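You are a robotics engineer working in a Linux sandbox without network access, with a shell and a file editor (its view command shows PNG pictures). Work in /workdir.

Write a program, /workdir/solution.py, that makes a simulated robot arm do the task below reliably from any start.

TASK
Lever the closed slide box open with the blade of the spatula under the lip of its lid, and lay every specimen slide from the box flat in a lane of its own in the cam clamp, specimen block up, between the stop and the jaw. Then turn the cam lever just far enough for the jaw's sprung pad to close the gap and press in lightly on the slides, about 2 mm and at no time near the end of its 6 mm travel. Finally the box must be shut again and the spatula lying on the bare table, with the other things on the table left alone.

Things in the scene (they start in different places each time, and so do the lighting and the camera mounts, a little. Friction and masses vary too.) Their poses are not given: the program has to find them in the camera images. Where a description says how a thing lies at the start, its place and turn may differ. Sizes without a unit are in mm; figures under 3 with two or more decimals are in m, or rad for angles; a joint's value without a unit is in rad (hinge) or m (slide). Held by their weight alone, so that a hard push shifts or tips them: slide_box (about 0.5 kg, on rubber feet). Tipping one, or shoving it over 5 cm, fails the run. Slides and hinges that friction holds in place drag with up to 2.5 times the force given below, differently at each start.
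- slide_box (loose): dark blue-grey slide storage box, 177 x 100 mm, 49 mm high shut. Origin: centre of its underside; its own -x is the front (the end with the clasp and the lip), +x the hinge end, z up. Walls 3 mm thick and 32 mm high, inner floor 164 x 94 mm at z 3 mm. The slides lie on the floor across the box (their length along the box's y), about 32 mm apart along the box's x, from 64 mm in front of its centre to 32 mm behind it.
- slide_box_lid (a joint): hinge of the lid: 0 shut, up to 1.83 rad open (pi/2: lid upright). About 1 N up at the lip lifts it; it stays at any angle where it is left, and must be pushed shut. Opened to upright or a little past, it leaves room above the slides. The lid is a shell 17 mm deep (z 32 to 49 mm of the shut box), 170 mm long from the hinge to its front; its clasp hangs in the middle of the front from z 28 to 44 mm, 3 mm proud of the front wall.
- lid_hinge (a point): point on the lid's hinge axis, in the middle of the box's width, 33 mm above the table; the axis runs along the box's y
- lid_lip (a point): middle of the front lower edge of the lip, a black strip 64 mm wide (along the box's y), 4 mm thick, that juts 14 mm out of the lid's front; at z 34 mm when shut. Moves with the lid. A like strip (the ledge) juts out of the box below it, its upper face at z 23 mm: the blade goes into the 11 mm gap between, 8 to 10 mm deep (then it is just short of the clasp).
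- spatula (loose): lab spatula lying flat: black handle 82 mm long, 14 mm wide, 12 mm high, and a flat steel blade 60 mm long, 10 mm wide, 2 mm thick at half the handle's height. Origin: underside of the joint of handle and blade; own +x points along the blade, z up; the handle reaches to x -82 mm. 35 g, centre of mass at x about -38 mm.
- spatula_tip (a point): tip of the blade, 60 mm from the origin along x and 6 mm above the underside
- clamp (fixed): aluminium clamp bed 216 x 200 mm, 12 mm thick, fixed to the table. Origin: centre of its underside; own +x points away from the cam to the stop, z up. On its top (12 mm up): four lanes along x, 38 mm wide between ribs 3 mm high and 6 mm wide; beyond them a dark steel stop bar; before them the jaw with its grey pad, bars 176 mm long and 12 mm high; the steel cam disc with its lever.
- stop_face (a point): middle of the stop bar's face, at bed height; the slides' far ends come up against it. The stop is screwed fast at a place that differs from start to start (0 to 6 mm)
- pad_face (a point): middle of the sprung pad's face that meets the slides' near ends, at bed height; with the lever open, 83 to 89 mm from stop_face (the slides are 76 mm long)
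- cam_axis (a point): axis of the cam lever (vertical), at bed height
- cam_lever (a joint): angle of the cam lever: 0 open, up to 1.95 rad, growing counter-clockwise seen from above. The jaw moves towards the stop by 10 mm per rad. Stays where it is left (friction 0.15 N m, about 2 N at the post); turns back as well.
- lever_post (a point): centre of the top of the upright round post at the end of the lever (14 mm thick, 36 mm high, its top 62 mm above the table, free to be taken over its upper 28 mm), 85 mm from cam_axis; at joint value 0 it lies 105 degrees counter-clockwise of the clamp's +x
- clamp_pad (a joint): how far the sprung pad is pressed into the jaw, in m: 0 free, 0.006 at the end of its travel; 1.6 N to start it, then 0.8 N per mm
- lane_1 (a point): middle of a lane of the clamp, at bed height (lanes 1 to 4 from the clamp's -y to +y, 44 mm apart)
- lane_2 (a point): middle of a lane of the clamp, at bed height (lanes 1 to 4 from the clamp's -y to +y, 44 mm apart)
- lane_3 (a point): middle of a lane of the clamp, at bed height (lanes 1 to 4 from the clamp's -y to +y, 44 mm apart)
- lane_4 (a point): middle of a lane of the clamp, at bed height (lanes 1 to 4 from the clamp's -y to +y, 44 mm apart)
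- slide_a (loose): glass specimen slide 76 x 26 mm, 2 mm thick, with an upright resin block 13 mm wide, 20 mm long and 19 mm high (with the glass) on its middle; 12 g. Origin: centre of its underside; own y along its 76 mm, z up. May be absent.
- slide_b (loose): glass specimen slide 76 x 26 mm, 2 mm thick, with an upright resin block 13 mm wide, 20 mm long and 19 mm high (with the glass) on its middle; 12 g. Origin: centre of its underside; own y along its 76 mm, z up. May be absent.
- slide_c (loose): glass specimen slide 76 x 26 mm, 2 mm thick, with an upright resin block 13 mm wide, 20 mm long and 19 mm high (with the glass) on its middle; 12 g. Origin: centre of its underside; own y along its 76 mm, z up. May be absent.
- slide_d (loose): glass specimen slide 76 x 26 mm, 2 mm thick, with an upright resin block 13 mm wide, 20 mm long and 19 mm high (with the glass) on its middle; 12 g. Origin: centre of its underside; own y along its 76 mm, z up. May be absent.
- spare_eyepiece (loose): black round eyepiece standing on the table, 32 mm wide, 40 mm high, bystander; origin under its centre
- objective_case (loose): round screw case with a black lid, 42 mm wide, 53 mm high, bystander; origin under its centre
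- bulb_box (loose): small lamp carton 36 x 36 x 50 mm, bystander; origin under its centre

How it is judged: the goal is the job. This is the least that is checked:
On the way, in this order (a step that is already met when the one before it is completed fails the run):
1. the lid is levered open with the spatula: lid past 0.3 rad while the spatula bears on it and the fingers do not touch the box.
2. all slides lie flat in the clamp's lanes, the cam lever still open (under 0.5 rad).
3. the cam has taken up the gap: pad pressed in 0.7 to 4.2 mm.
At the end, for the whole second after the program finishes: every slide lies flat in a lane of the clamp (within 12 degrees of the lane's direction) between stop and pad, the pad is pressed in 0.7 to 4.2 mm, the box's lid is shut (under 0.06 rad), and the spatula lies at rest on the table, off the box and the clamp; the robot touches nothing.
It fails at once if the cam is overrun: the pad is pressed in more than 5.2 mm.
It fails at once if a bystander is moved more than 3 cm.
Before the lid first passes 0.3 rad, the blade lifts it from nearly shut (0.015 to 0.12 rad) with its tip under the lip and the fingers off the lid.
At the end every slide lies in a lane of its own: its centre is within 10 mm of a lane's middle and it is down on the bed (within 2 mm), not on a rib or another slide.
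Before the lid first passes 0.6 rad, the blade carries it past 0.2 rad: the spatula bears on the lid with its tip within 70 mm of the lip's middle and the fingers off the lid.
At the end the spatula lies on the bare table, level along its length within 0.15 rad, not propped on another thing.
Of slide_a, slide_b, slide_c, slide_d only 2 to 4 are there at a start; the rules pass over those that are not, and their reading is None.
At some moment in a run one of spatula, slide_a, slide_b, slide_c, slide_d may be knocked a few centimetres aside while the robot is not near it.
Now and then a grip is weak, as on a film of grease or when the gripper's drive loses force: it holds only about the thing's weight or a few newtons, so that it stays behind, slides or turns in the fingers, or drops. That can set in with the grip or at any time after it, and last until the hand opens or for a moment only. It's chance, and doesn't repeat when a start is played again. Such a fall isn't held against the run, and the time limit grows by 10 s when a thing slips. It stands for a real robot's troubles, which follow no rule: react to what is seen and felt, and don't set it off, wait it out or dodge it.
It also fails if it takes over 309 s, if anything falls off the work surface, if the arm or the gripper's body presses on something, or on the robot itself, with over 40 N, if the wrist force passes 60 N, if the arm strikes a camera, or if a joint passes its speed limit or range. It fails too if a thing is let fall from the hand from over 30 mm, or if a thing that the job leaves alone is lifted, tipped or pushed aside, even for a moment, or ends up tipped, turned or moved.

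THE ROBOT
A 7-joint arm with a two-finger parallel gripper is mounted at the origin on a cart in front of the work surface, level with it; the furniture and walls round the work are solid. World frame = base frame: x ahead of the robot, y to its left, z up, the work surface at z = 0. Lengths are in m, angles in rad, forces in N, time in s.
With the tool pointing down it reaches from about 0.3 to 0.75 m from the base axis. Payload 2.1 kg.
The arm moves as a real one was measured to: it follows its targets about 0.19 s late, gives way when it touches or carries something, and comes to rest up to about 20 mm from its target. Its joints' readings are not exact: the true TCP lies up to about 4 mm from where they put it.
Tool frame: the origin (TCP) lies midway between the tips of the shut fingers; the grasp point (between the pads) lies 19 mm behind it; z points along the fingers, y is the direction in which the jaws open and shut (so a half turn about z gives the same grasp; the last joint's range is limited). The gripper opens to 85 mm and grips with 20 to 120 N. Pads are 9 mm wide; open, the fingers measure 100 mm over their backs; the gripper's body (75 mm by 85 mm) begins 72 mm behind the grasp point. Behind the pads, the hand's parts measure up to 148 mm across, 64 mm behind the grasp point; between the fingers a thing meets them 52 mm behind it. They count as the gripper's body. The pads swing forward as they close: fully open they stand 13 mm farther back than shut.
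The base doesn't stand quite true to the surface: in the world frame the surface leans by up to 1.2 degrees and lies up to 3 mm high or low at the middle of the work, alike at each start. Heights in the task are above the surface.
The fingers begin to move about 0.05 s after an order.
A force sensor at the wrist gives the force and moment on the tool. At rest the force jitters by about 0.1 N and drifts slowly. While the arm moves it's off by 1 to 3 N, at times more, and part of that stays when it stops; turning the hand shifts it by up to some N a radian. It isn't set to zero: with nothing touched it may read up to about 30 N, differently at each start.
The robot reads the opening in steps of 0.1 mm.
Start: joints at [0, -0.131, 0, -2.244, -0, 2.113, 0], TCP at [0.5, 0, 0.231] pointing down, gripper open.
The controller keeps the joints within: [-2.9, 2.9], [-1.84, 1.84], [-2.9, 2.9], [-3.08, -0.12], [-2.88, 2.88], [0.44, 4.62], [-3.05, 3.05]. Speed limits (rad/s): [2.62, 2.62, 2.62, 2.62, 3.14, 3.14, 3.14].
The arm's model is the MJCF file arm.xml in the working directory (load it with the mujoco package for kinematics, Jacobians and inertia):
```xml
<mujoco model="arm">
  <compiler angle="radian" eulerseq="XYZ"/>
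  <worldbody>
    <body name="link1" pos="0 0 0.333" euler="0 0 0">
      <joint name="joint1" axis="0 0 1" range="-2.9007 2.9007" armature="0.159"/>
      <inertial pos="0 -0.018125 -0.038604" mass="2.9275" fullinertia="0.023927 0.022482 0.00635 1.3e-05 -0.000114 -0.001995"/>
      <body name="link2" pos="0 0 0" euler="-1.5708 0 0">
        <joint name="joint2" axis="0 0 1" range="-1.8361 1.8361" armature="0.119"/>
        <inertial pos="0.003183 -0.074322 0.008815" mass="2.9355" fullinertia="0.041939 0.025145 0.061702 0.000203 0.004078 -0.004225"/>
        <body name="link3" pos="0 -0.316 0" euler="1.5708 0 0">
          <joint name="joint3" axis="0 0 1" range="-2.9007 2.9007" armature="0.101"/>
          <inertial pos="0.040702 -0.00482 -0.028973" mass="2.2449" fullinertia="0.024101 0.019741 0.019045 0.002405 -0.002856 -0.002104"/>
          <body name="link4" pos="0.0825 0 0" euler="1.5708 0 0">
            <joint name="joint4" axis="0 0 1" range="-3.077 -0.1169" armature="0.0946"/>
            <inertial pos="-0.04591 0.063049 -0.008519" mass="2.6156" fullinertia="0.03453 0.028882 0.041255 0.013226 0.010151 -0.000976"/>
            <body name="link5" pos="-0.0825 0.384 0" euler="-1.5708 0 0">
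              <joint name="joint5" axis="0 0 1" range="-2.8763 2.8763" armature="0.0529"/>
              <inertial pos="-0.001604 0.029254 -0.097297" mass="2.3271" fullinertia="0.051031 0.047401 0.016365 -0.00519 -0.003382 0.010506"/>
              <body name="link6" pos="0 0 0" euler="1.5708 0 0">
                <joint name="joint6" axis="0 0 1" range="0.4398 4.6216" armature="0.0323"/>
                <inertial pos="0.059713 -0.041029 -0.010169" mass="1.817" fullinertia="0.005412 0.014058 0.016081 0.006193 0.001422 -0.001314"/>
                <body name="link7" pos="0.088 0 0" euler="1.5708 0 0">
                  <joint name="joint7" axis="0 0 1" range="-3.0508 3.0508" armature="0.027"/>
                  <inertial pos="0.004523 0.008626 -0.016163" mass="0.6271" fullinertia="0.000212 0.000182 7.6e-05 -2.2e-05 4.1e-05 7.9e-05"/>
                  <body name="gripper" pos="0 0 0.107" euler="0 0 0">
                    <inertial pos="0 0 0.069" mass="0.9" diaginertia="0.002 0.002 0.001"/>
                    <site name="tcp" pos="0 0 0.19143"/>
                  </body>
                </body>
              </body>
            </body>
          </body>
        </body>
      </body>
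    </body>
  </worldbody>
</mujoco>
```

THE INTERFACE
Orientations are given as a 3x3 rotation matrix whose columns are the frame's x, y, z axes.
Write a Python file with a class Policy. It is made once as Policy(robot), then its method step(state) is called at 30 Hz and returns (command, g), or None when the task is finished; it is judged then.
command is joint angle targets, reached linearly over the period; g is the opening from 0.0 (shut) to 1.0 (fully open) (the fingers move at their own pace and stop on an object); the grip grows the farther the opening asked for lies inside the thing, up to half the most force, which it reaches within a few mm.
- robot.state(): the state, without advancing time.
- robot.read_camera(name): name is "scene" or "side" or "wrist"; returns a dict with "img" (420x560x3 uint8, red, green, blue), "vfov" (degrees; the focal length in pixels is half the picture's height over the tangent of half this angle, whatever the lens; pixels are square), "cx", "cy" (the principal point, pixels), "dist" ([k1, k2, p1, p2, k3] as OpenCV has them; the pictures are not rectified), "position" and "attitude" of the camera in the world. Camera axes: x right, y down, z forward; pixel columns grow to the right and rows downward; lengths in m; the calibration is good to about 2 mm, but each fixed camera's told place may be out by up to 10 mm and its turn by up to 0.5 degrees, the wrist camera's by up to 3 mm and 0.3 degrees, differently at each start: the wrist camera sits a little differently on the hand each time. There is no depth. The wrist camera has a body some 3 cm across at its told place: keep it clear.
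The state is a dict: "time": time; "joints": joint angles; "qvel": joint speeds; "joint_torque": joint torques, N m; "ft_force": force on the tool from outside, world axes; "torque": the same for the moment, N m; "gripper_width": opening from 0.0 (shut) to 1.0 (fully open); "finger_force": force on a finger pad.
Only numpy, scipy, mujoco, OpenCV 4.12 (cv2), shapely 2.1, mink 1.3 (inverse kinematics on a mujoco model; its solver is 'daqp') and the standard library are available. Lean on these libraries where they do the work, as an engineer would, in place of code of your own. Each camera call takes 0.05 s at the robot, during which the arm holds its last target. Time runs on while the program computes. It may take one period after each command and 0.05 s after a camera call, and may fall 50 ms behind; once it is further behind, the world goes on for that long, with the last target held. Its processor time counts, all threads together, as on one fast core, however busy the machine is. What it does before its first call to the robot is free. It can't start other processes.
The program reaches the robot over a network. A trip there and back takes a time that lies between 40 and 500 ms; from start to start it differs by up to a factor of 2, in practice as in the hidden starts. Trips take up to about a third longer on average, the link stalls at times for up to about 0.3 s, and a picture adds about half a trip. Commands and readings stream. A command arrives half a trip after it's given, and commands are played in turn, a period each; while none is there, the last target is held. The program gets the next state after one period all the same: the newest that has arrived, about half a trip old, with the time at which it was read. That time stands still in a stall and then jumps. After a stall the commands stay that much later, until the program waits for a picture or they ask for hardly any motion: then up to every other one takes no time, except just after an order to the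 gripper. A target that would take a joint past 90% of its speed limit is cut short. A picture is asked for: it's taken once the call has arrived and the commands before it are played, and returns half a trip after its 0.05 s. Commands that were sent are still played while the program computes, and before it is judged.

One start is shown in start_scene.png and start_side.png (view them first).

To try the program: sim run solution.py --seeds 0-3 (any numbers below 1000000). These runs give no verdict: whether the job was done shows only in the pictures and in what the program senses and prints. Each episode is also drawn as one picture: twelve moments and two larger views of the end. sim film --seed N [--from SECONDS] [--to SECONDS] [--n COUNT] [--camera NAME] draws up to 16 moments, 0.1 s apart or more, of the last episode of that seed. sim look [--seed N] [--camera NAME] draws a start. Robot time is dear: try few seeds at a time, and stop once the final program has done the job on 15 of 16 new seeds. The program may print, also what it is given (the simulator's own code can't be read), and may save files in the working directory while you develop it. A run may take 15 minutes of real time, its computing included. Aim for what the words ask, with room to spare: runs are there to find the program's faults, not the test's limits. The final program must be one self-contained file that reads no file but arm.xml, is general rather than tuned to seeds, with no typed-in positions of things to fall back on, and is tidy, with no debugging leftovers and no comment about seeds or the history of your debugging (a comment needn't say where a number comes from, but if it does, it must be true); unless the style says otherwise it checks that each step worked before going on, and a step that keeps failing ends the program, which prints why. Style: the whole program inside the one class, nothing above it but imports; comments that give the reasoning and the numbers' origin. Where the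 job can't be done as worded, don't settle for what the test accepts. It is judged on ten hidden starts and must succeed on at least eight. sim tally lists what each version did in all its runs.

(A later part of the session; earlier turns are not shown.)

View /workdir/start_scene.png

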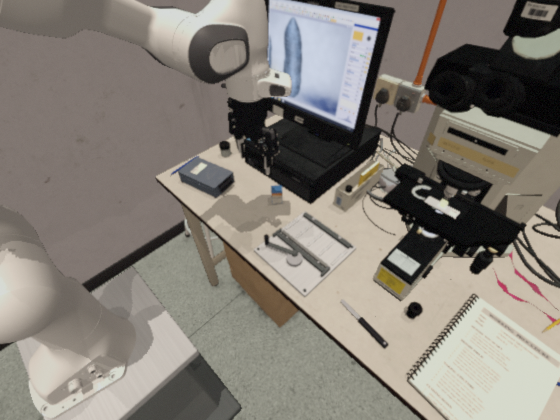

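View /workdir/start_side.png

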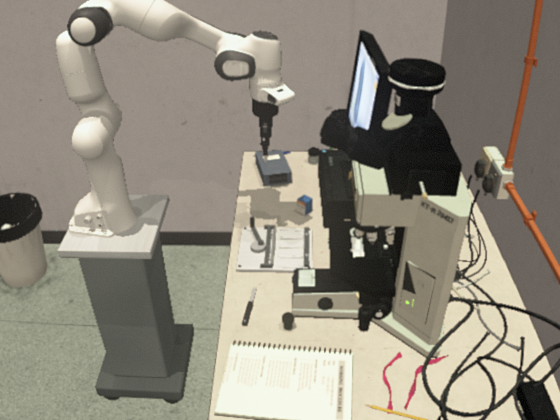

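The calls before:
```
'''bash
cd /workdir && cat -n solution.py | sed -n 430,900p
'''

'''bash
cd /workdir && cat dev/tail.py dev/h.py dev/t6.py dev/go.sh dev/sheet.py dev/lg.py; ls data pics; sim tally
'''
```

```text
   430	        yaw = middle + (slide[3] - middle + np.pi / 2) % np.pi - np.pi / 2
   431	        return np.r_[slide[:2], slide[2] + height, yaw, pitch, 0]
   432	
   433	    def take_slide(self, slide):
   434	        self.opening, pitch = 34, 0.
   435	        x, y, _ = self.local(self.box, slide)
   436	        if abs(x) < .085 and abs(y) < .05:
   437	            # Near the hinge the hand leans forward, to keep its body (90 mm up) in front of the lid.
   438	            skew = slide[3] - self.box[3]
   439	            bulk = max(.0375, .07 * abs(np.sin(skew)) + .018 * abs(np.cos(skew)))
   440	            pitch = -np.clip((x + bulk - .086) / .09, 0, .4)
   441	        else:
   442	            # It may lie on top of something: seen from straight above, its height does not matter.
   443	            above = self.slide_grasp(slide, .1)
   444	            if np.linalg.norm(slide[:2] - self.box[:2]) > .1:
   445	                above[:2] += self.tool(above)[:2, 0] * .06
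   446	            yield from self.travel(above)
   447	            near = [s for s in self.find_slides((yield from self.look())) if np.linalg.norm(s[:2] - slide[:2]) < .02]
   448	            if not near:
   449	                raise self.Setback("the slide is not where it was seen")
   450	            slide = near[0]
   451	        yield from self.travel(self.slide_grasp(slide, .036, pitch))
   452	        yield from self.settle()
   453	        touch = yield from self.creep(self.slide_grasp(slide, self.BLOCK_GRIP)[:3], .03, 2.5)
   454	        if touch is not None:
   455	            yield from self.move([*self.ref[:2], touch[2] + .004, *self.ref[3:]])
   456	        yield from self.settle(.0012)
   457	        self.held, self.slide_origin = "slide", self.ref.copy()
   458	        yield from self.grip(0)
   459	        yield from self.rise(self.SAFE)
   460	        self.check_slide()
   461	
   462	    def check_slide(self):
   463	        """The 20 mm block reads 17 mm in a sound grip and 20 mm in a weak one."""
   464	        if not 15 < self.width() < 21.5:
   465	            raise self.Setback(f"the fingers, {self.width():.1f} mm apart, do not hold a slide by its ends")
   466	
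   467	    def fill_lane(self):
   468	        pitch = self.ref[4]
   469	        lanes, astray = yield from self.inspect_clamp()
   470	        self.check_slide()
   471	        free = [k for k, y in enumerate(self.LANES) if k not in lanes and all(
   472	            self.footprint(s, self.block(-13, 13, -38, 38, 0, 0)).distance(
   473	                self.footprint(self.clamp, self.block(0, 80, 1000 * y - 13, 1000 * y + 13, 0, 0))) > .002 for s in astray)]
   474	        if not free:
   475	            raise self.Setback("no lane is free")
   476	
   477	        def spot(height):
   478	            x = (self.PAD_X + 10 * self.clamp[6] + self.clamp[7]) / 2000
   479	            p = self.place(self.frame(self.clamp), [x, self.LANES[free[0]], .012 + self.BLOCK_GRIP + height])
   480	            return np.r_[p, self.clamp[3] + np.pi / 2, pitch, 0]
   481	
   482	        # The slide may have as little as 2.5 mm at each end, so the clamp is measured again from just
   483	        # above its bars, where the errors of the arm's readings are the same as at the bed.
   484	        yield from self.travel(spot(.02))
   485	        view = yield from self.look()
   486	        self.paint(view["clear"], view, self.place(view["hand"], self.block(-16, 16, -42, 42, -12, 12)), 0)
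   487	        self.clamp = self.fit([view], self.clamp_solids, self.clamp, [.002, .002, .0005, .002, 0, 0, 0, 0, 0], (5, 3, 2))[0]
   488	        yield from self.move(spot(.017))
   489	        yield from self.settle(.0006)
   490	        self.check_slide()
   491	        yield from self.set_slide_down(spot(0))
   492	        self.say(f"slide laid in lane {free[0] + 1}")
   493	
   494	    def lay_slide(self, pose):
   495	        yield from self.travel(pose + [0, 0, .03, 0, 0, 0])
   496	        yield from self.settle()
   497	        yield from self.set_slide_down(pose)
   498	
   499	    def set_slide_down(self, pose):
   500	        yield from self.creep(pose[:3] - [0, 0, .012], .015, 1.5)
   501	        yield from self.release(34)
   502	        yield from self.move(self.ref + [0, 0, .02, 0, 0, 0])
   503	        yield from self.rise(self.SAFE)
   504	
   505	    # ---------------------------------------------------------------------------------------- the cam
   506	
   507	    def press(self):
   508	        """How far the pad is pressed in (mm), negative while there is a gap. Its 3 N are lost in the
   509	        lever's friction, so it is worked out from the stop, the slides' length and the jaw."""
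   510	        return self.PAD_X + 10 * self.clamp[6] + 76 - self.clamp[7]
   511	
   512	    def post(self, angle, height):
   513	        """The hand's pose on the lever's post, with the jaws along its path so that a pad pushes it."""
   514	        bearing = np.radians(105) + angle
   515	        p = [self.CAM_X + .085 * np.cos(bearing), .085 * np.sin(bearing), height]
   516	        return np.r_[self.place(self.frame(self.clamp), p), self.clamp[3] + bearing - np.pi, 0, 0]
   517	
   518	    def tighten(self):
   519	        for _ in range(4):
   520	            lanes, astray = yield from self.inspect_clamp()
   521	            if astray or len(lanes) < self.slide_count:
   522	                raise self.Setback("a slide has left its lane")
   523	            # Once the pad bears on the slides, its own place against the jaw is a second measure.
   524	            press = (self.press() + self.clamp[8]) / 2 if self.press() > 1 else self.press()
   525	            if abs(press - self.PRESS) < .5:
   526	                return self.say(f"{len(lanes)} slides clamped, pad pressed in {press:.1f} mm")
   527	            yield from self.turn_cam(self.clamp[6] + (self.PRESS - press) / 10)
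   528	        raise self.Setback("the pad does not come to 2 mm")
   529	
   530	    def turn_cam(self, goal):
   531	        start = self.clamp[6]
   532	        self.opening = 34
   533	        yield from self.travel(self.post(start, .075))
   534	        yield from self.settle(.0015)
   535	        if (yield from self.creep(self.post(start, .042)[:3], .04, 4)) is not None:
   536	            raise self.Setback("the fingers came down on the lever")
   537	        self.held = "post"
   538	        yield from self.grip(0)
   539	
   540	        def arc(u):
   541	            if not 8 < self.width() < 17:  # the 14 mm post reads 11 mm in a sound grip
   542	                raise self.Setback("the fingers lost the lever's post")
   543	            self.clamp[6] = start + (goal - start) * u
   544	            return self.post(self.clamp[6], .042)
   545	        yield from self.follow(arc, 1.2 + 2 * abs(goal - start))
   546	        yield from self.settle(.0015, loaded=True)  # 1.5 mm at the post are 0.2 mm at the pad
   547	        yield from self.release(34)
   548	        yield from self.rise(self.SAFE)
   549	
   550	    # ------------------------------------------------------------------------------------- the motion
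   551	
   552	    def hand(self, joints=None):
   553	        self.data.qpos[:] = self.state["joints"] if joints is None else joints
   554	        mujoco.mj_kinematics(self.model, self.data)
   555	        T = np.eye(4)
   556	        T[:3, :3], T[:3, 3] = self.data.site_xmat[0].reshape(3, 3), self.data.site_xpos[0]
   557	        return T
   558	
   559	    def width(self):
   560	        return self.state["gripper_width"] * 85
   561	
   562	    def tool(self, pose):
   563	        """The tool frame for a pose of the hand; at pitch and roll 0 the fingers point down."""
   564	        return self.frame(np.add(pose, [0, 0, 0, 0, 0, np.pi]))
   565	
   566	    def halt(self, near_yaw):
   567	        """Makes the place where the hand is its goal, so that it pushes on nothing."""
   568	        T = self.hand()
   569	        yaw, pitch, roll = Rotation.from_matrix(T[:3, :3] * [1, -1, -1]).as_euler("ZYX")
   570	        self.ref = np.r_[T[:3, 3], near_yaw + (yaw - near_yaw + np.pi) % (2 * np.pi) - np.pi, pitch, roll]
   571	        self.q_ref = np.array(self.state["joints"])
   572	        self.speed, self.trim, self.side = np.zeros(7), np.zeros(7), np.zeros(7, int)
   573	
   574	    def drive(self, ref):
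   575	        """One period towards a pose. The servo is soft, so the target is set off from the wanted angles
   576	        by just enough for its spring to supply the torque that weight, friction, damping and inertia take."""
   577	        force = np.array(self.state["ft_force"])
   578	        self.felt += (force - self.felt) * self.DT  # follows the sensor's offset, over a second
   579	        if np.linalg.norm(force - self.felt) > 16:  # motion alone makes it stray by up to half that
   580	            self.felt = force
   581	            self.halt(self.ref[3])
   582	            raise self.Setback("the hand ran into something")
   583	        self.ref = np.array(ref, float)
   584	        self.reach.set_target(mink.SE3.from_matrix(self.tool(ref)))
   585	        self.config.update(self.q_ref)
   586	        for _ in range(2):
   587	            step = mink.solve_ik(self.config, [self.reach, self.elbow], 1., "daqp", 1e-6, limits=self.limits)
   588	            self.config.integrate_inplace(step, 1.)
   589	        # The angles of the period before are played, as speed and acceleration are known for those.
   590	        q, ahead = self.q_ref, (self.config.q - self.q_ref) / self.DT
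   591	        speed, acceleration = (ahead + self.speed) / 2, (ahead - self.speed) / self.DT
   592	        self.q_ref, self.speed = self.config.q, ahead
   593	        self.side = np.where(np.abs(speed) > 1e-3, np.sign(speed), self.side).astype(int)
   594	        self.data.qpos[:] = q
   595	        mujoco.mj_forward(self.model, self.data)
   596	        J, inertial = np.zeros((6, 7)), np.zeros(7)
   597	        mujoco.mj_jacBody(self.model, self.data, J[:3], J[3:], self.model.body("gripper").id)
   598	        mujoco.mj_mulM(self.model, self.data, inertial, acceleration)
   599	        inertial += J[:3].T @ J[:3] @ acceleration * self.WEIGHT / 9.81
   600	        self.stiffness = self.KQ + J.T @ self.KX @ J
   601	        self.standing = J[2] * self.WEIGHT + self.BIAS + self.friction[self.side + 1, range(7)]
   602	        torque = self.standing + self.trim + inertial + (self.DQ + J.T @ self.DX @ J) @ speed
   603	        self.command = q + np.linalg.solve(self.stiffness, torque)
   604	
   605	    def hold(self, seconds):
   606	        for _ in range(round(seconds / self.DT)):
   607	            self.drive(self.ref)
   608	            yield
   609	
   610	    def wait_for(self, calm):
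   611	        """Holds until the last command has had time to show in the readings, and they are calm."""
   612	        start = self.state["time"] + np.median(self.lags)
   613	        while self.state["time"] < start + 1.5:
   614	            yield from self.hold(self.DT)
   615	            if self.state["time"] > start and calm():
   616	                return
   617	
   618	    def rest(self):
   619	        yield from self.wait_for(lambda: np.abs(self.state["qvel"]).max() < .005)
   620	
   621	    def follow(self, path, seconds):
   622	        """Runs along path(0..1) with least jerk."""
   623	        self.trim[:] = 0
   624	        count = round(seconds / self.DT)
   625	        for u in np.arange(1, count + 1) / count:
   626	            self.drive(path(u ** 3 * (10 - 15 * u + 6 * u * u)))
   627	            yield
   628	
   629	    def move(self, goal, bow=0.):
   630	        """A straight move, or one that bows out in x at its middle. It accelerates with under 0.6 m/s^2:
   631	        harder, the arm overshoots by some mm and friction holds it there."""
   632	        start, way = self.ref, np.array(goal) - self.ref
   633	        length, turn = np.linalg.norm(way[:3]), np.abs(way[3:]).max()
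   634	        seconds = max(length / .25, 3.2 * length ** .5, turn, 1.1 * turn ** .5, .3)
   635	        yield from self.follow(lambda u: start + way * u + [4 * bow * u * (1 - u), 0, 0, 0, 0, 0], seconds)
   636	
   637	    def rise(self, height):
   638	        if self.ref[2] < height - .005:
   639	            yield from self.move([*self.ref[:2], height, *self.ref[3:]])
   640	
   641	    def travel(self, goal, height=SAFE):
   642	        """Up, across and down. A load is carried round the carton, so that it cannot drop on it."""
   643	        goal, bow = np.array(goal, float), 0.
   644	        if np.linalg.norm(goal[:2] - self.ref[:2]) > .002 or abs(goal[3] - self.ref[3]) > .05:
   645	            yield from self.rise(height)
   646	            if self.held:
   647	                u = (self.carton[1] - self.ref[1]) / (goal[1] - self.ref[1] + 1e-9)
   648	                if .15 < u < .85:
   649	                    x = self.ref[0] + u * (goal[0] - self.ref[0])
   650	                    bow = np.clip((self.carton[0] - .07 - x) / (4 * u * (1 - u)), -.08, 0)
   651	            yield from self.move([*goal[:2], max(goal[2], height), *goal[3:]], bow)
   652	        if np.abs(goal - self.ref).max() > 1e-4:
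   653	            yield from self.move(goal)
   654	
   655	    def settle(self, tolerance=.0009, loaded=False):
   656	        """Brings the hand to its goal. A joint stops where its spring has sunk to its friction, so each
   657	        one is pushed the way it has to go, with what it turned out to need the last time."""
   658	        for k in range(5):
   659	            yield from self.rest()
   660	            joints = self.state["joints"]
   661	            off = np.linalg.inv(self.hand()) @ self.hand(self.q_ref)
   662	            miss = max(np.linalg.norm(off[:3, 3]), Rotation.from_matrix(off[:3, :3]).magnitude() / 8)
   663	            if miss > (.012 if loaded else .006):
   664	                self.halt(self.ref[3])
   665	                raise self.Setback(f"something holds the hand {1000 * miss:.0f} mm off its goal")
   666	            extra = (self.stiffness @ (self.command - joints) - self.standing) * (self.side != 0)
   667	            learnt = np.clip(extra / 2, -.1, .1) * (k > 0 and not loaded)  # only from slow, free motion
   668	            self.friction[self.side + 1, range(7)] += learnt
   669	            if miss < tolerance or k == 4:
   670	                return
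   671	            side = (np.sign(self.q_ref - joints) * (np.abs(self.q_ref - joints) > .0004)).astype(int)
   672	            self.trim, self.side = (extra - learnt) * (side == self.side), side
   673	
   674	    def force(self):
   675	        """The mean of five readings, good to about 0.2 N at rest."""
   676	        readings = []
   677	        for _ in range(5):
   678	            yield from self.hold(self.DT)
   679	            readings.append(self.state["ft_force"])
   680	        return np.mean(readings, axis=0)
   681	
   682	    def creep(self, goal, speed, push):
   683	        """Moves slowly to a point, or until something pushes back; returns where the TCP met it, if so."""
   684	        yield from self.rest()
   685	        free = yield from self.force()
   686	        self.trim[:] = 0
   687	        left = np.linalg.norm(goal - self.ref[:3])
   688	        way = np.r_[(goal - self.ref[:3]) / left, 0, 0, 0]
   689	        while left > 0:
   690	            pushes, pace = [0., 0.], 0.
   691	            while left > 0 and min(pushes[-2:]) < push:
   692	                pace = min(pace + .2 * self.DT, speed, (.2 * left) ** .5 + .002)
   693	                stride = min(pace * self.DT, left)
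   694	                left -= stride
   695	                self.drive(self.ref + way * stride)
   696	                yield
   697	                pushes.append((free - self.state["ft_force"]) @ way[:3])
   698	            # The sensor strays while the arm moves: a touch counts if it is still there at rest.
   699	            yield from self.rest()
   700	            met = self.hand()[:3, 3]
   701	            if (free - (yield from self.force())) @ way[:3] > .8 * push:
   702	                yield from self.move(self.ref + way * ((met - self.ref[:3]) @ way[:3]))
   703	                yield from self.rest()
   704	                return self.hand()[:3, 3]
   705	        return None
   706	
   707	    def grip(self, opening):
   708	        self.opening, widths = opening, []
   709	
   710	        def still():
   711	            widths.append((self.state["time"], self.width()))
   712	            earlier = [w for t, w in widths if t < self.state["time"] - .06]
   713	            return earlier and abs(earlier[-1] - self.width()) < .15
   714	        yield from self.wait_for(still)
   715	
   716	    def release(self, opening):
   717	        yield from self.rest()
   718	        self.halt(self.ref[3])
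   719	        yield from self.grip(opening)
   720	        self.held = None
   721	
   722	    # ------------------------------------------------------------------------------------- the shapes
   723	    # Sizes that the task does not give were measured in wrist pictures.
   724	
   725	    @staticmethod
   726	    def frame(pose):
   727	        T = np.eye(4)
   728	        T[:3, :3], T[:3, 3] = Rotation.from_euler("ZYX", pose[3:6]).as_matrix(), pose[:3]
   729	        return T
   730	
   731	    @staticmethod
   732	    def place(T, points):
   733	        return np.asarray(points) @ T[:3, :3].T + T[:3, 3]
   734	
   735	    def local(self, pose, point):
   736	        return self.place(np.linalg.inv(self.frame(pose)), point[:3])
   737	
   738	    def footprint(self, pose, solid):
   739	        return shapely.MultiPoint(self.place(self.frame(pose), solid)[:, :2]).convex_hull
   740	
   741	    @staticmethod
   742	    def block(x0, x1, y0, y1, z0, z1):
   743	        return np.array([(x, y, z) for x in (x0, x1) for y in (y0, y1) for z in (z0, z1)]) / 1000
   744	
   745	    @staticmethod
   746	    def pillar(x, y, radius, z0, z1):
   747	        a = np.arange(16) * np.pi / 8
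   748	        return np.vstack([np.c_[x + radius * np.cos(a), y + radius * np.sin(a), z + 0 * a] for z in (z0, z1)]) / 1000
   749	
   750	    def gripper_solids(self, width):
   751	        """What hides the camera's view, with a margin, in the tool frame."""
   752	        w, z = width / 2, -13 * (width / 85) ** 2.8
   753	        solids = [self.block(-14, 40, -90, 90, -100, -76)]
   754	        for s in (-1, 1):
   755	            solids += [self.block(-6, 6, s * (w - 1), s * (w + 9), z - 50, z + 1),
   756	                       self.block(-9, 9, s * (w + 1), s * (w + 16), z - 55, z - 20),
   757	                       np.vstack([self.block(-17, 17, s * (w + 4), s * (w + 28), z - 55, z - 42),
   758	                                  self.block(-20, 20, s * 15, s * 72, -100, -85)])]
   759	        return solids
   760	
   761	    def clamp_solids(self, x):
   762	        """The dark parts: stop, pad, jaw, post, lever, hub, the jaw's guides and the corner screws."""
   763	        angle, stop, press = x[6:]
   764	        B, C, pad = self.block, self.pillar, self.PAD_X + 10 * angle
   765	        lever = self.frame([self.CAM_X, 0, 0, np.radians(105) + angle, 0, 0])
   766	        solids = [B(stop, stop + 13.7, -88, 88, 12, 23.5), B(pad - 8 - press, pad - press, -85.7, 85.7, 12, 24),
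   767	                  B(pad - 26, pad - 14, -88, 88, 12, 24)]
   768	        solids += [self.place(lever, s) for s in (C(85, 0, 6.9, 26, 62), B(0, 85, -6, 6, 27, 30), C(0, 0, 9, 27, 34))]
   769	        solids += [B(-39, -5.6, s * 89.4, s * 95.4, 12, 25.7) for s in (-1, 1)]
   770	        solids += [C(a * 98.2, b * 90, 4.4, 12, 14.5) for a in (-1, 1) for b in (-1, 1)]
   771	        T = self.frame(x)
   772	        return [self.place(T, s) for s in solids]
   773	
   774	    def lid_frame(self, angle):
   775	        return self.frame([.085, 0, .033, 0, angle, 0])
   776	
   777	    def box_solids(self, x):
   778	        """Lid, lip, body and ledge."""
   779	        T, B = self.frame(x), self.block
   780	        lid = T @ self.lid_frame(x[6])
   781	        return [self.place(lid, B(-170, 0, -50, 50, -1, 16)), self.place(lid, B(-184, -170, -32, 32, 1, 5)),
   782	                self.place(T, B(-85, 85, -50, 50, 1, 32)), self.place(T, B(-99, -85, -32, 32, 19, 23))]
   783	
   784	    def handle_solids(self, x):
   785	        return [self.place(self.frame(x), self.block(-81.5, -.5, -6.6, 6.6, .5, 11.5))]  # its edges are rounded
   786	
   787	    def floor(self, point):
   788	        """The height of what a thing at this place lies on."""
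   789	        if (np.abs(self.local(self.clamp, [*point[:2], 0])[:2]) < [.108, .1]).all():
   790	            return self.clamp[2] + .012
   791	        if (np.abs(self.local(self.box, [*point[:2], 0])[:2]) < [.085, .05]).all():
   792	            return self.box[2] + .003
   793	        return self.clamp[2]
   794	
   795	    # ----------------------------------------------------------------------------------- the pictures
   796	
   797	    def look(self):
   798	        yield from self.rest()
   799	        shot = self.robot.read_camera("wrist")
   800	        state = self.robot.state()
   801	        self.lags.append(state["time"] - self.state["time"] + .04)  # a picture takes about as long as an order
   802	        self.state = state
   803	        return self.digest(shot, state)
   804	
   805	    def digest(self, shot, state):
   806	        """A rectified picture with its camera and a mask of where the gripper is not in the way."""
   807	        height, width = shot["img"].shape[:2]
   808	        focal = height / 2 / np.tan(np.radians(shot["vfov"]) / 2)
   809	        K = np.array([[focal, 0, shot["cx"]], [0, focal, shot["cy"]], [0, 0, 1]])
   810	        maps = cv2.initUndistortRectifyMap(K, np.array(shot["dist"]), None, K, (width, height), cv2.CV_32FC1)
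   811	        hand = self.hand(state["joints"])
   812	        view = dict(img=cv2.remap(shot["img"], *maps, cv2.INTER_CUBIC).astype(np.float32), K=K, hand=hand,
   813	                    R=np.array(shot["attitude"]), p=shot["position"] + hand[:3, :3] @ self.eye,
   814	                    clear=np.pad(np.ones((height - 6, width - 6), np.uint8), 3))
   815	        for solid in self.gripper_solids(state["gripper_width"] * 85):
   816	            self.paint(view["clear"], view, self.place(hand, solid), 0)
   817	        return view
   818	
   819	    @staticmethod
   820	    def project(view, points):
   821	        c = (points - view["p"]) @ view["R"] @ view["K"].T
   822	        return c[..., :2] / np.maximum(c[..., 2:], .02)
   823	
   824	    def paint(self, canvas, view, solid, value):
   825	        hull = cv2.convexHull(np.round(self.project(view, solid) * 16).astype(np.int32))
   826	        cv2.fillConvexPoly(canvas, hull, value, shift=4)
   827	
   828	    @staticmethod
   829	    def sample(image, uv, mode=cv2.INTER_LINEAR):
   830	        uv = uv.astype(np.float32)
   831	        return cv2.remap(image, uv[..., 0], uv[..., 1], mode)
   832	
   833	    def outline(self, view, solids):
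   834	        """Points every 3 pixels round each solid's silhouette: the corners they lie between and how far
   835	        along, their place, their outward normal and their solid."""
   836	        rows, first = [], 0
   837	        for k, solid in enumerate(solids):
   838	            uv = self.project(view, solid)
   839	            a = cv2.convexHull(uv.astype(np.float32), returnPoints=False)[:, 0]
   840	            b = np.roll(a, -1)
   841	            along = uv[b] - uv[a]
   842	            length = np.linalg.norm(along, axis=1) + 1e-9
   843	            count = np.minimum(np.round(length / 3), 200).astype(int)
   844	            e = np.repeat(range(len(a)), count)
   845	            t = (np.arange(len(e)) - np.repeat(np.cumsum(count) - count, count) + .5) / count[e]
   846	            normal = (along[:, ::-1] * [1, -1] / length[:, None])[e]
   847	            rows.append(np.c_[a[e] + first, b[e] + first, t, uv[a[e]] + t[:, None] * along[e], normal, k + 0 * t])
   848	            first += len(solid)
   849	        return np.vstack(rows)
   850	
   851	    def edges(self, view, solids, reach, tint):
   852	        """The visible outline points, and how many pixels outward of each the picture has an edge (NaN
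   853	        for none). With a tint only edges that are lighter outside count; without, any change of colour."""
   854	        rows, steps = self.outline(view, solids), np.arange(-reach - 1, reach + 1.1, .5)
   855	        cover = np.zeros_like(view["clear"])
   856	        for solid in solids:
   857	            self.paint(cover, view, solid, 1)
   858	        uv, normal = rows[:, None, 3:5], rows[:, None, 5:7]
   859	        line = uv + steps[:, None] * normal
   860	        keep = self.sample(view["clear"], line, cv2.INTER_NEAREST).all(1)
   861	        keep &= ~self.sample(cover, uv + [[2], [3]] * normal, cv2.INTER_NEAREST).any(1)
   862	        profile = self.sample(view["img"], line, cv2.INTER_CUBIC)[keep]
   863	        change = profile[:, 3:] - profile[:, :-3]
   864	        rise = np.linalg.norm(change, axis=2) / 1.7 if tint is None else change @ tint
   865	        # Judged against its brightness, a dark thing's edge beats that of the shadow beside it.
   866	        contrast = rise / ((profile[:, 3:] + profile[:, :-3]).mean(2) / 2 + 15)
   867	        mid, n = (steps[3:] + steps[:-3]) / 2, np.arange(len(rise))
   868	        peak = (rise[:, 1:-1] >= rise[:, :-2]) & (rise[:, 1:-1] > rise[:, 2:])
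   869	        i = 1 + np.argmax(contrast[:, 1:-1] * peak * (1 - .4 * (mid[1:-1] / reach) ** 2), axis=1)
   870	        before, top, after = rise[n, i - 1], rise[n, i], rise[n, i + 1]
   871	        shift = mid[i] + .25 * (after - before) / np.maximum(2 * top - before - after, 1e-6)
   872	        return rows[keep], np.where(peak[n, i - 1] & (top > 7), shift, np.nan)  # noise is 2 grey levels
   873	
   874	    def fit(self, views, build, guess, spread, reaches=(8, 5, 3, 2), tint=DARK):
   875	        """Fits the solids build(x) to the edges, looking less far each round. x is drawn to the guess
   876	        according to its spread (0: fixed). Returns x and, by solid, the outline points that lie on an edge
   877	        and those in view."""
   878	        guess, spread = np.array(guess, float), np.array(spread, float)
   879	        x, free = guess.copy(), np.flatnonzero(spread)
   880	        for reach in reaches:
   881	            solids = build(x)
   882	            corners = np.array([np.vstack(solids)] + [np.vstack(build(x + dx)) for dx in np.diag(spread / 1000)[free]])
   883	            slopes, shifts, parts = [], [], []
   884	            for view in views:
   885	                rows, shift = self.edges(view, solids, reach, tint)
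   886	                uv = self.project(view, corners)
   887	                slope, (a, b), t = (uv[1:] - uv[0]) * 1000, rows[:, :2].T.astype(int), rows[:, 2:3]
   888	                slopes.append(((slope[:, a] * (1 - t) + slope[:, b] * t) * rows[:, 5:7]).sum(2).T)
   889	                shifts.append(shift)
   890	                parts.append(rows[:, 7].astype(int))
   891	            J, shift, part = np.vstack(slopes), np.concatenate(shifts), np.concatenate(parts)
   892	            ok, step = np.isfinite(shift), np.zeros(len(free))
   893	            for _ in range(8):  # least squares, reweighted (Cauchy) against edges of other things
   894	                weighted = J[ok].T / (1 + ((shift[ok] - J[ok] @ step) / (.2 * reach)) ** 2)
   895	                step = np.linalg.solve(weighted @ J[ok] + np.eye(len(free)),
   896	                                       weighted @ shift[ok] - (x - guess)[free] / spread[free])
   897	            x[free] += step * spread[free]
   898	        good = np.abs(shift - J @ step) < 1
   899	        return x, np.bincount(part, good, len(solids)), np.bincount(part, minlength=len(solids))
   900
```

```text


import glob as _g, pickle as _p, os as _o
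np.set_printoptions(precision=4, suppress=True, linewidth=200)
class Policy(Policy):
    def __init__(s, robot):
        super().__init__(robot); s.pics = []; s.log = []; s.notes = []
    def digest(s, shot, state):
        cp = lambda k: None if getattr(s, k, None) is None else getattr(s, k).copy()
        s.pics.append(dict(shot, st=state, name='wrist', eye=s.eye.copy(), box=cp('box'), clamp=cp('clamp'), tip=cp('tip'), held=s.held))
        return super().digest(shot, state)
    def dbg(s, *a): print('   %.1f #%d' % (s.state['time'], len(s.pics) - 1), *a)
    def creep(s, goal, speed, push):
        r = yield from super().creep(goal, speed, push)
        s.notes.append((s.state['time'], 'creep', goal, r))
        if r is not None: s.dbg('touch', push, '%.1f' % ((r - goal)[2] * 1e3), ((r - goal)[:2] * 1e3).round(1))
        if PROBE and push == 3 and r is None:
            z = s.ref.copy()
            a = yield from super().creep(z[:3] - [0, 0, .008], .005, .6)
            yield from s.move(z)
            b = yield from super().creep(z[:3] + [0, 0, .012], .005, .5)
            yield from s.move(z)
            s.dbg('GAP', None if a is None else (a[2] - z[2]) * 1e3, None if b is None else (b[2] - z[2]) * 1e3)
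        return r
    def measure_box(s, v):
        a = super().measure_box(v); s.lids = getattr(s, 'lids', []) + [round(float(a), 3)]; return a
    def measure_clamp(s, v):
        super().measure_clamp(v)
        if s.press() > -1: s.dbg('lever %.3f stop %.2f direct %.2f geom %.2f' % (*s.clamp[6:], s.press()))
    def inspect_clamp(s):
        lanes, astray = yield from super().inspect_clamp()
        mid = (s.PAD_X + 10 * s.clamp[6] + s.clamp[7]) / 2
        if astray or s.press() > -1 or (len(lanes) == s.slide_count): s.dbg('lanes', {k: (round(float(s.local(s.clamp, l)[0] * 1e3 - mid), 1), round(float(s.local(s.clamp, l)[1] - s.LANES[k]) * 1e3, 1)) for k, l in lanes.items()}, 'astray', [np.r_[s.local(s.clamp, a)[:2], a[3] - s.clamp[3]] for a in astray])
        return lanes, astray
    def grip(s, o):
        yield from super().grip(o)
        if o == 0 and s.state['finger_force'] < 40: s.dbg('WEAK', s.held, s.width(), s.state['finger_force'])
    def dump(s):
        print('lids', getattr(s, 'lids', None), 'count', s.slide_count, 'lag %.2f' % np.median(s.lags), 'box', s.box[[0, 1, 3]], 'spat', s.spatula_start[[0, 1, 3]], s.spatula[[0, 1, 3]])
        for k in range(1000):
            if not _g.glob('data/r_%03d_*' % k):
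                try: f = open('data/r_%03d_.pkl' % k, 'xb'); break
                except FileExistsError: pass
        _p.dump((s.log, s.pics, s.notes), f); f.close(); print('saved', k)
    def step(s, state):
        try: o = super().step(state)
        except Exception:
            import traceback; print(traceback.format_exc()); o = None
        if o is None: s.dump()
        else: s.log.append((state, o[0].copy(), o[1], s.ref.copy()))
        return o
import sys,glob,time;sys.path[:0]=['dev','.']
from u import *; import solution
P=solution.Policy(None)
def run(n): return pickle.load(open(glob.glob('data/r_%03d*'%n)[0],'rb'))
def view(o):
    P.eye=o['eye'].copy();P.state=o['st']
    if o['box'] is not None: P.box=o['box'].copy()
    if o['clamp'] is not None: P.clamp=o['clamp'].copy()
    return P.digest(o,o['st'])
def draw(v,solids,S=3,crop=None):
    im=np.clip(v['img'],0,255).astype(np.uint8)
    im=cv2.resize(im,None,fx=S,fy=S,interpolation=cv2.INTER_CUBIC)
    for s in solids:
        h=cv2.convexHull((((P.project(v,s)+.5)*S-.5)*16).round().astype(np.int32)); cv2.polylines(im,[h],True,(255,0,0),1,cv2.LINE_AA,4)
    return im if crop is None else im[crop[0]*S:crop[1]*S,crop[2]*S:crop[3]*S]
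from h import *
def tr(s,g):
    if s>.4:
        a=P.local(P.clamp,g)[:2]*1e3;b=P.local(P.box,g)[:2]*1e3
        print(' [%.2f %s %.1f %.1f %.0f]'%((s,'c',*a,np.degrees(g[3]-P.clamp[3])%360) if np.abs(a).max()<200 else (s,'b',*b,np.degrees(g[3]-P.box[3])%360)),end='')
P.trace=tr
for n,ids in eval(sys.argv[1]):
    pics=run(n)[1]
    for i in ids:
        if i>=len(pics):break
        o=pics[i];v=view(o)
        if o.get('held')=='spatula':continue
        if o.get('held'): P.paint(v["clear"], v, P.place(v["hand"], P.block(-16, 16, -42, 42, -12, 12)), 0)
        t=time.process_time();print(n,i,end=' ');P.find_slides(v);print(' %.2fs'%(time.process_time()-t))
cd /workdir; (cat solution.py dev/tail.py; echo "PROBE=${2:-0}") > dev/run.py; sim run dev/run.py --seeds $1
import sys,glob;sys.path.insert(0,'dev')
from u import *
fn=glob.glob('data/r_%03d_*'%int(sys.argv[1]))[0]
pics=pickle.load(open(fn,'rb'))[1]
ids=eval(sys.argv[2]) if len(sys.argv)>2 else range(len(pics))
W=int(sys.argv[3]) if len(sys.argv)>3 else 4
ims=[]
for i in ids:
    if i>=len(pics):break
    im=cv2.resize(pics[i]['img'],(1800//W,1350//W),interpolation=cv2.INTER_CUBIC if W<4 else cv2.INTER_AREA);cv2.putText(im,'%d t=%.1f'%(i,pics[i]['st']['time']),(5,im.shape[0]-8),0,.6,(255,255,0),2);ims.append(im)
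ims+=[ims[0]*0]*(-len(ims)%W)
save('m.png',np.vstack([np.hstack(ims[i:i+W]) for i in range(0,len(ims),W)]))
import sys,glob;sys.path[:0]=["dev","."]
from u import *; import solution as pv
P=pv.Policy(None)
log,pics,notes=pickle.load(open(glob.glob('data/r_%03d*'%int(sys.argv[1]))[0],'rb'))[:3]
t0,t1=float(sys.argv[2]),float(sys.argv[3])
for st,c,g,ref in log[::int(sys.argv[4]) if len(sys.argv)>4 else 3]:
    if t0<st['time']<t1:
        P.data.qpos[:]=st['joints'];mujoco.mj_forward(P.model,P.data);J=np.zeros((6,7));mujoco.mj_jacBody(P.model,P.data,J[:3],J[3:],P.model.body('gripper').id)
        tau=(P.KQ+J.T@P.KX@J)@(c-st['joints'])-J[2]*P.WEIGHT-P.BIAS
        print('%.2f'%st['time'],(ref[:3]*1e3).round(1),((P.hand(st['joints'])[:3,3]-ref[:3])*1e3).round(1),st['ft_force'].round(1),'%.0f %.1f %.0f'%(g*85,st['gripper_width']*85,st['finger_force']),(tau/P.FRICTION).round(2),(st['qvel']*1e3).round())
data:
p0.pkl
p1.pkl
p2_0.pkl
r_000_5.3294.pkl
r_001_1.4970.pkl
r_002_1.4970.pkl
r_003_.pkl
r_004_.pkl

pics:
film_2_0.png
film_3_1.png
film_4_0.png
film_5_1.png
film_6_1.png
film_8_2.png
film_8_3.png
look_1.png
look_10.png
look_11.png
look_12.png
look_13.png
look_14.png
look_15.png
look_16.png
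look_17.png
look_18.png
look_19.png
look_2.png
look_20.png
look_21.png
look_22.png
look_23.png
look_24.png
look_25.png
look_26.png
look_27.png
look_3.png
look_4.png
look_5.png
look_6.png
look_7.png
look_8.png
look_9.png
part_0_1.png
part_1_1.png
version 1, dev/p0.py: 1 runs, on seeds 0; peak wrist force 0 N, highest fall 0 mm, largest shift of a thing to be left alone 0 mm
version 2, dev/p1.py: 1 runs, on seeds 0; peak wrist force 1 N, highest fall 0 mm, largest shift of a thing to be left alone 0 mm
version 3, dev/p2.py: 1 runs, on seeds 1; peak wrist force 2 N, highest fall 0 mm, largest shift of a thing to be left alone 0 mm
version 4, dev/p3.py: 1 runs, on seeds 0; peak wrist force 13 N, highest fall 581 mm, largest shift of a thing to be left alone 0 mm
version 5, dev/p3.py: 1 runs, on seeds 1; peak wrist force 46 N, highest fall 0 mm, largest shift of a thing to be left alone 0 mm
version 6, dev/p3.py: 1 runs, on seeds 1; peak wrist force 11 N, highest fall 0 mm, largest shift of a thing to be left alone 0 mm
version 7, dev/run.py: 2 runs, on seeds 2-3; peak wrist force 7 N, highest fall 0 mm, largest shift of a thing to be left alone 0 mm
The program as it stands hasn't run.
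```

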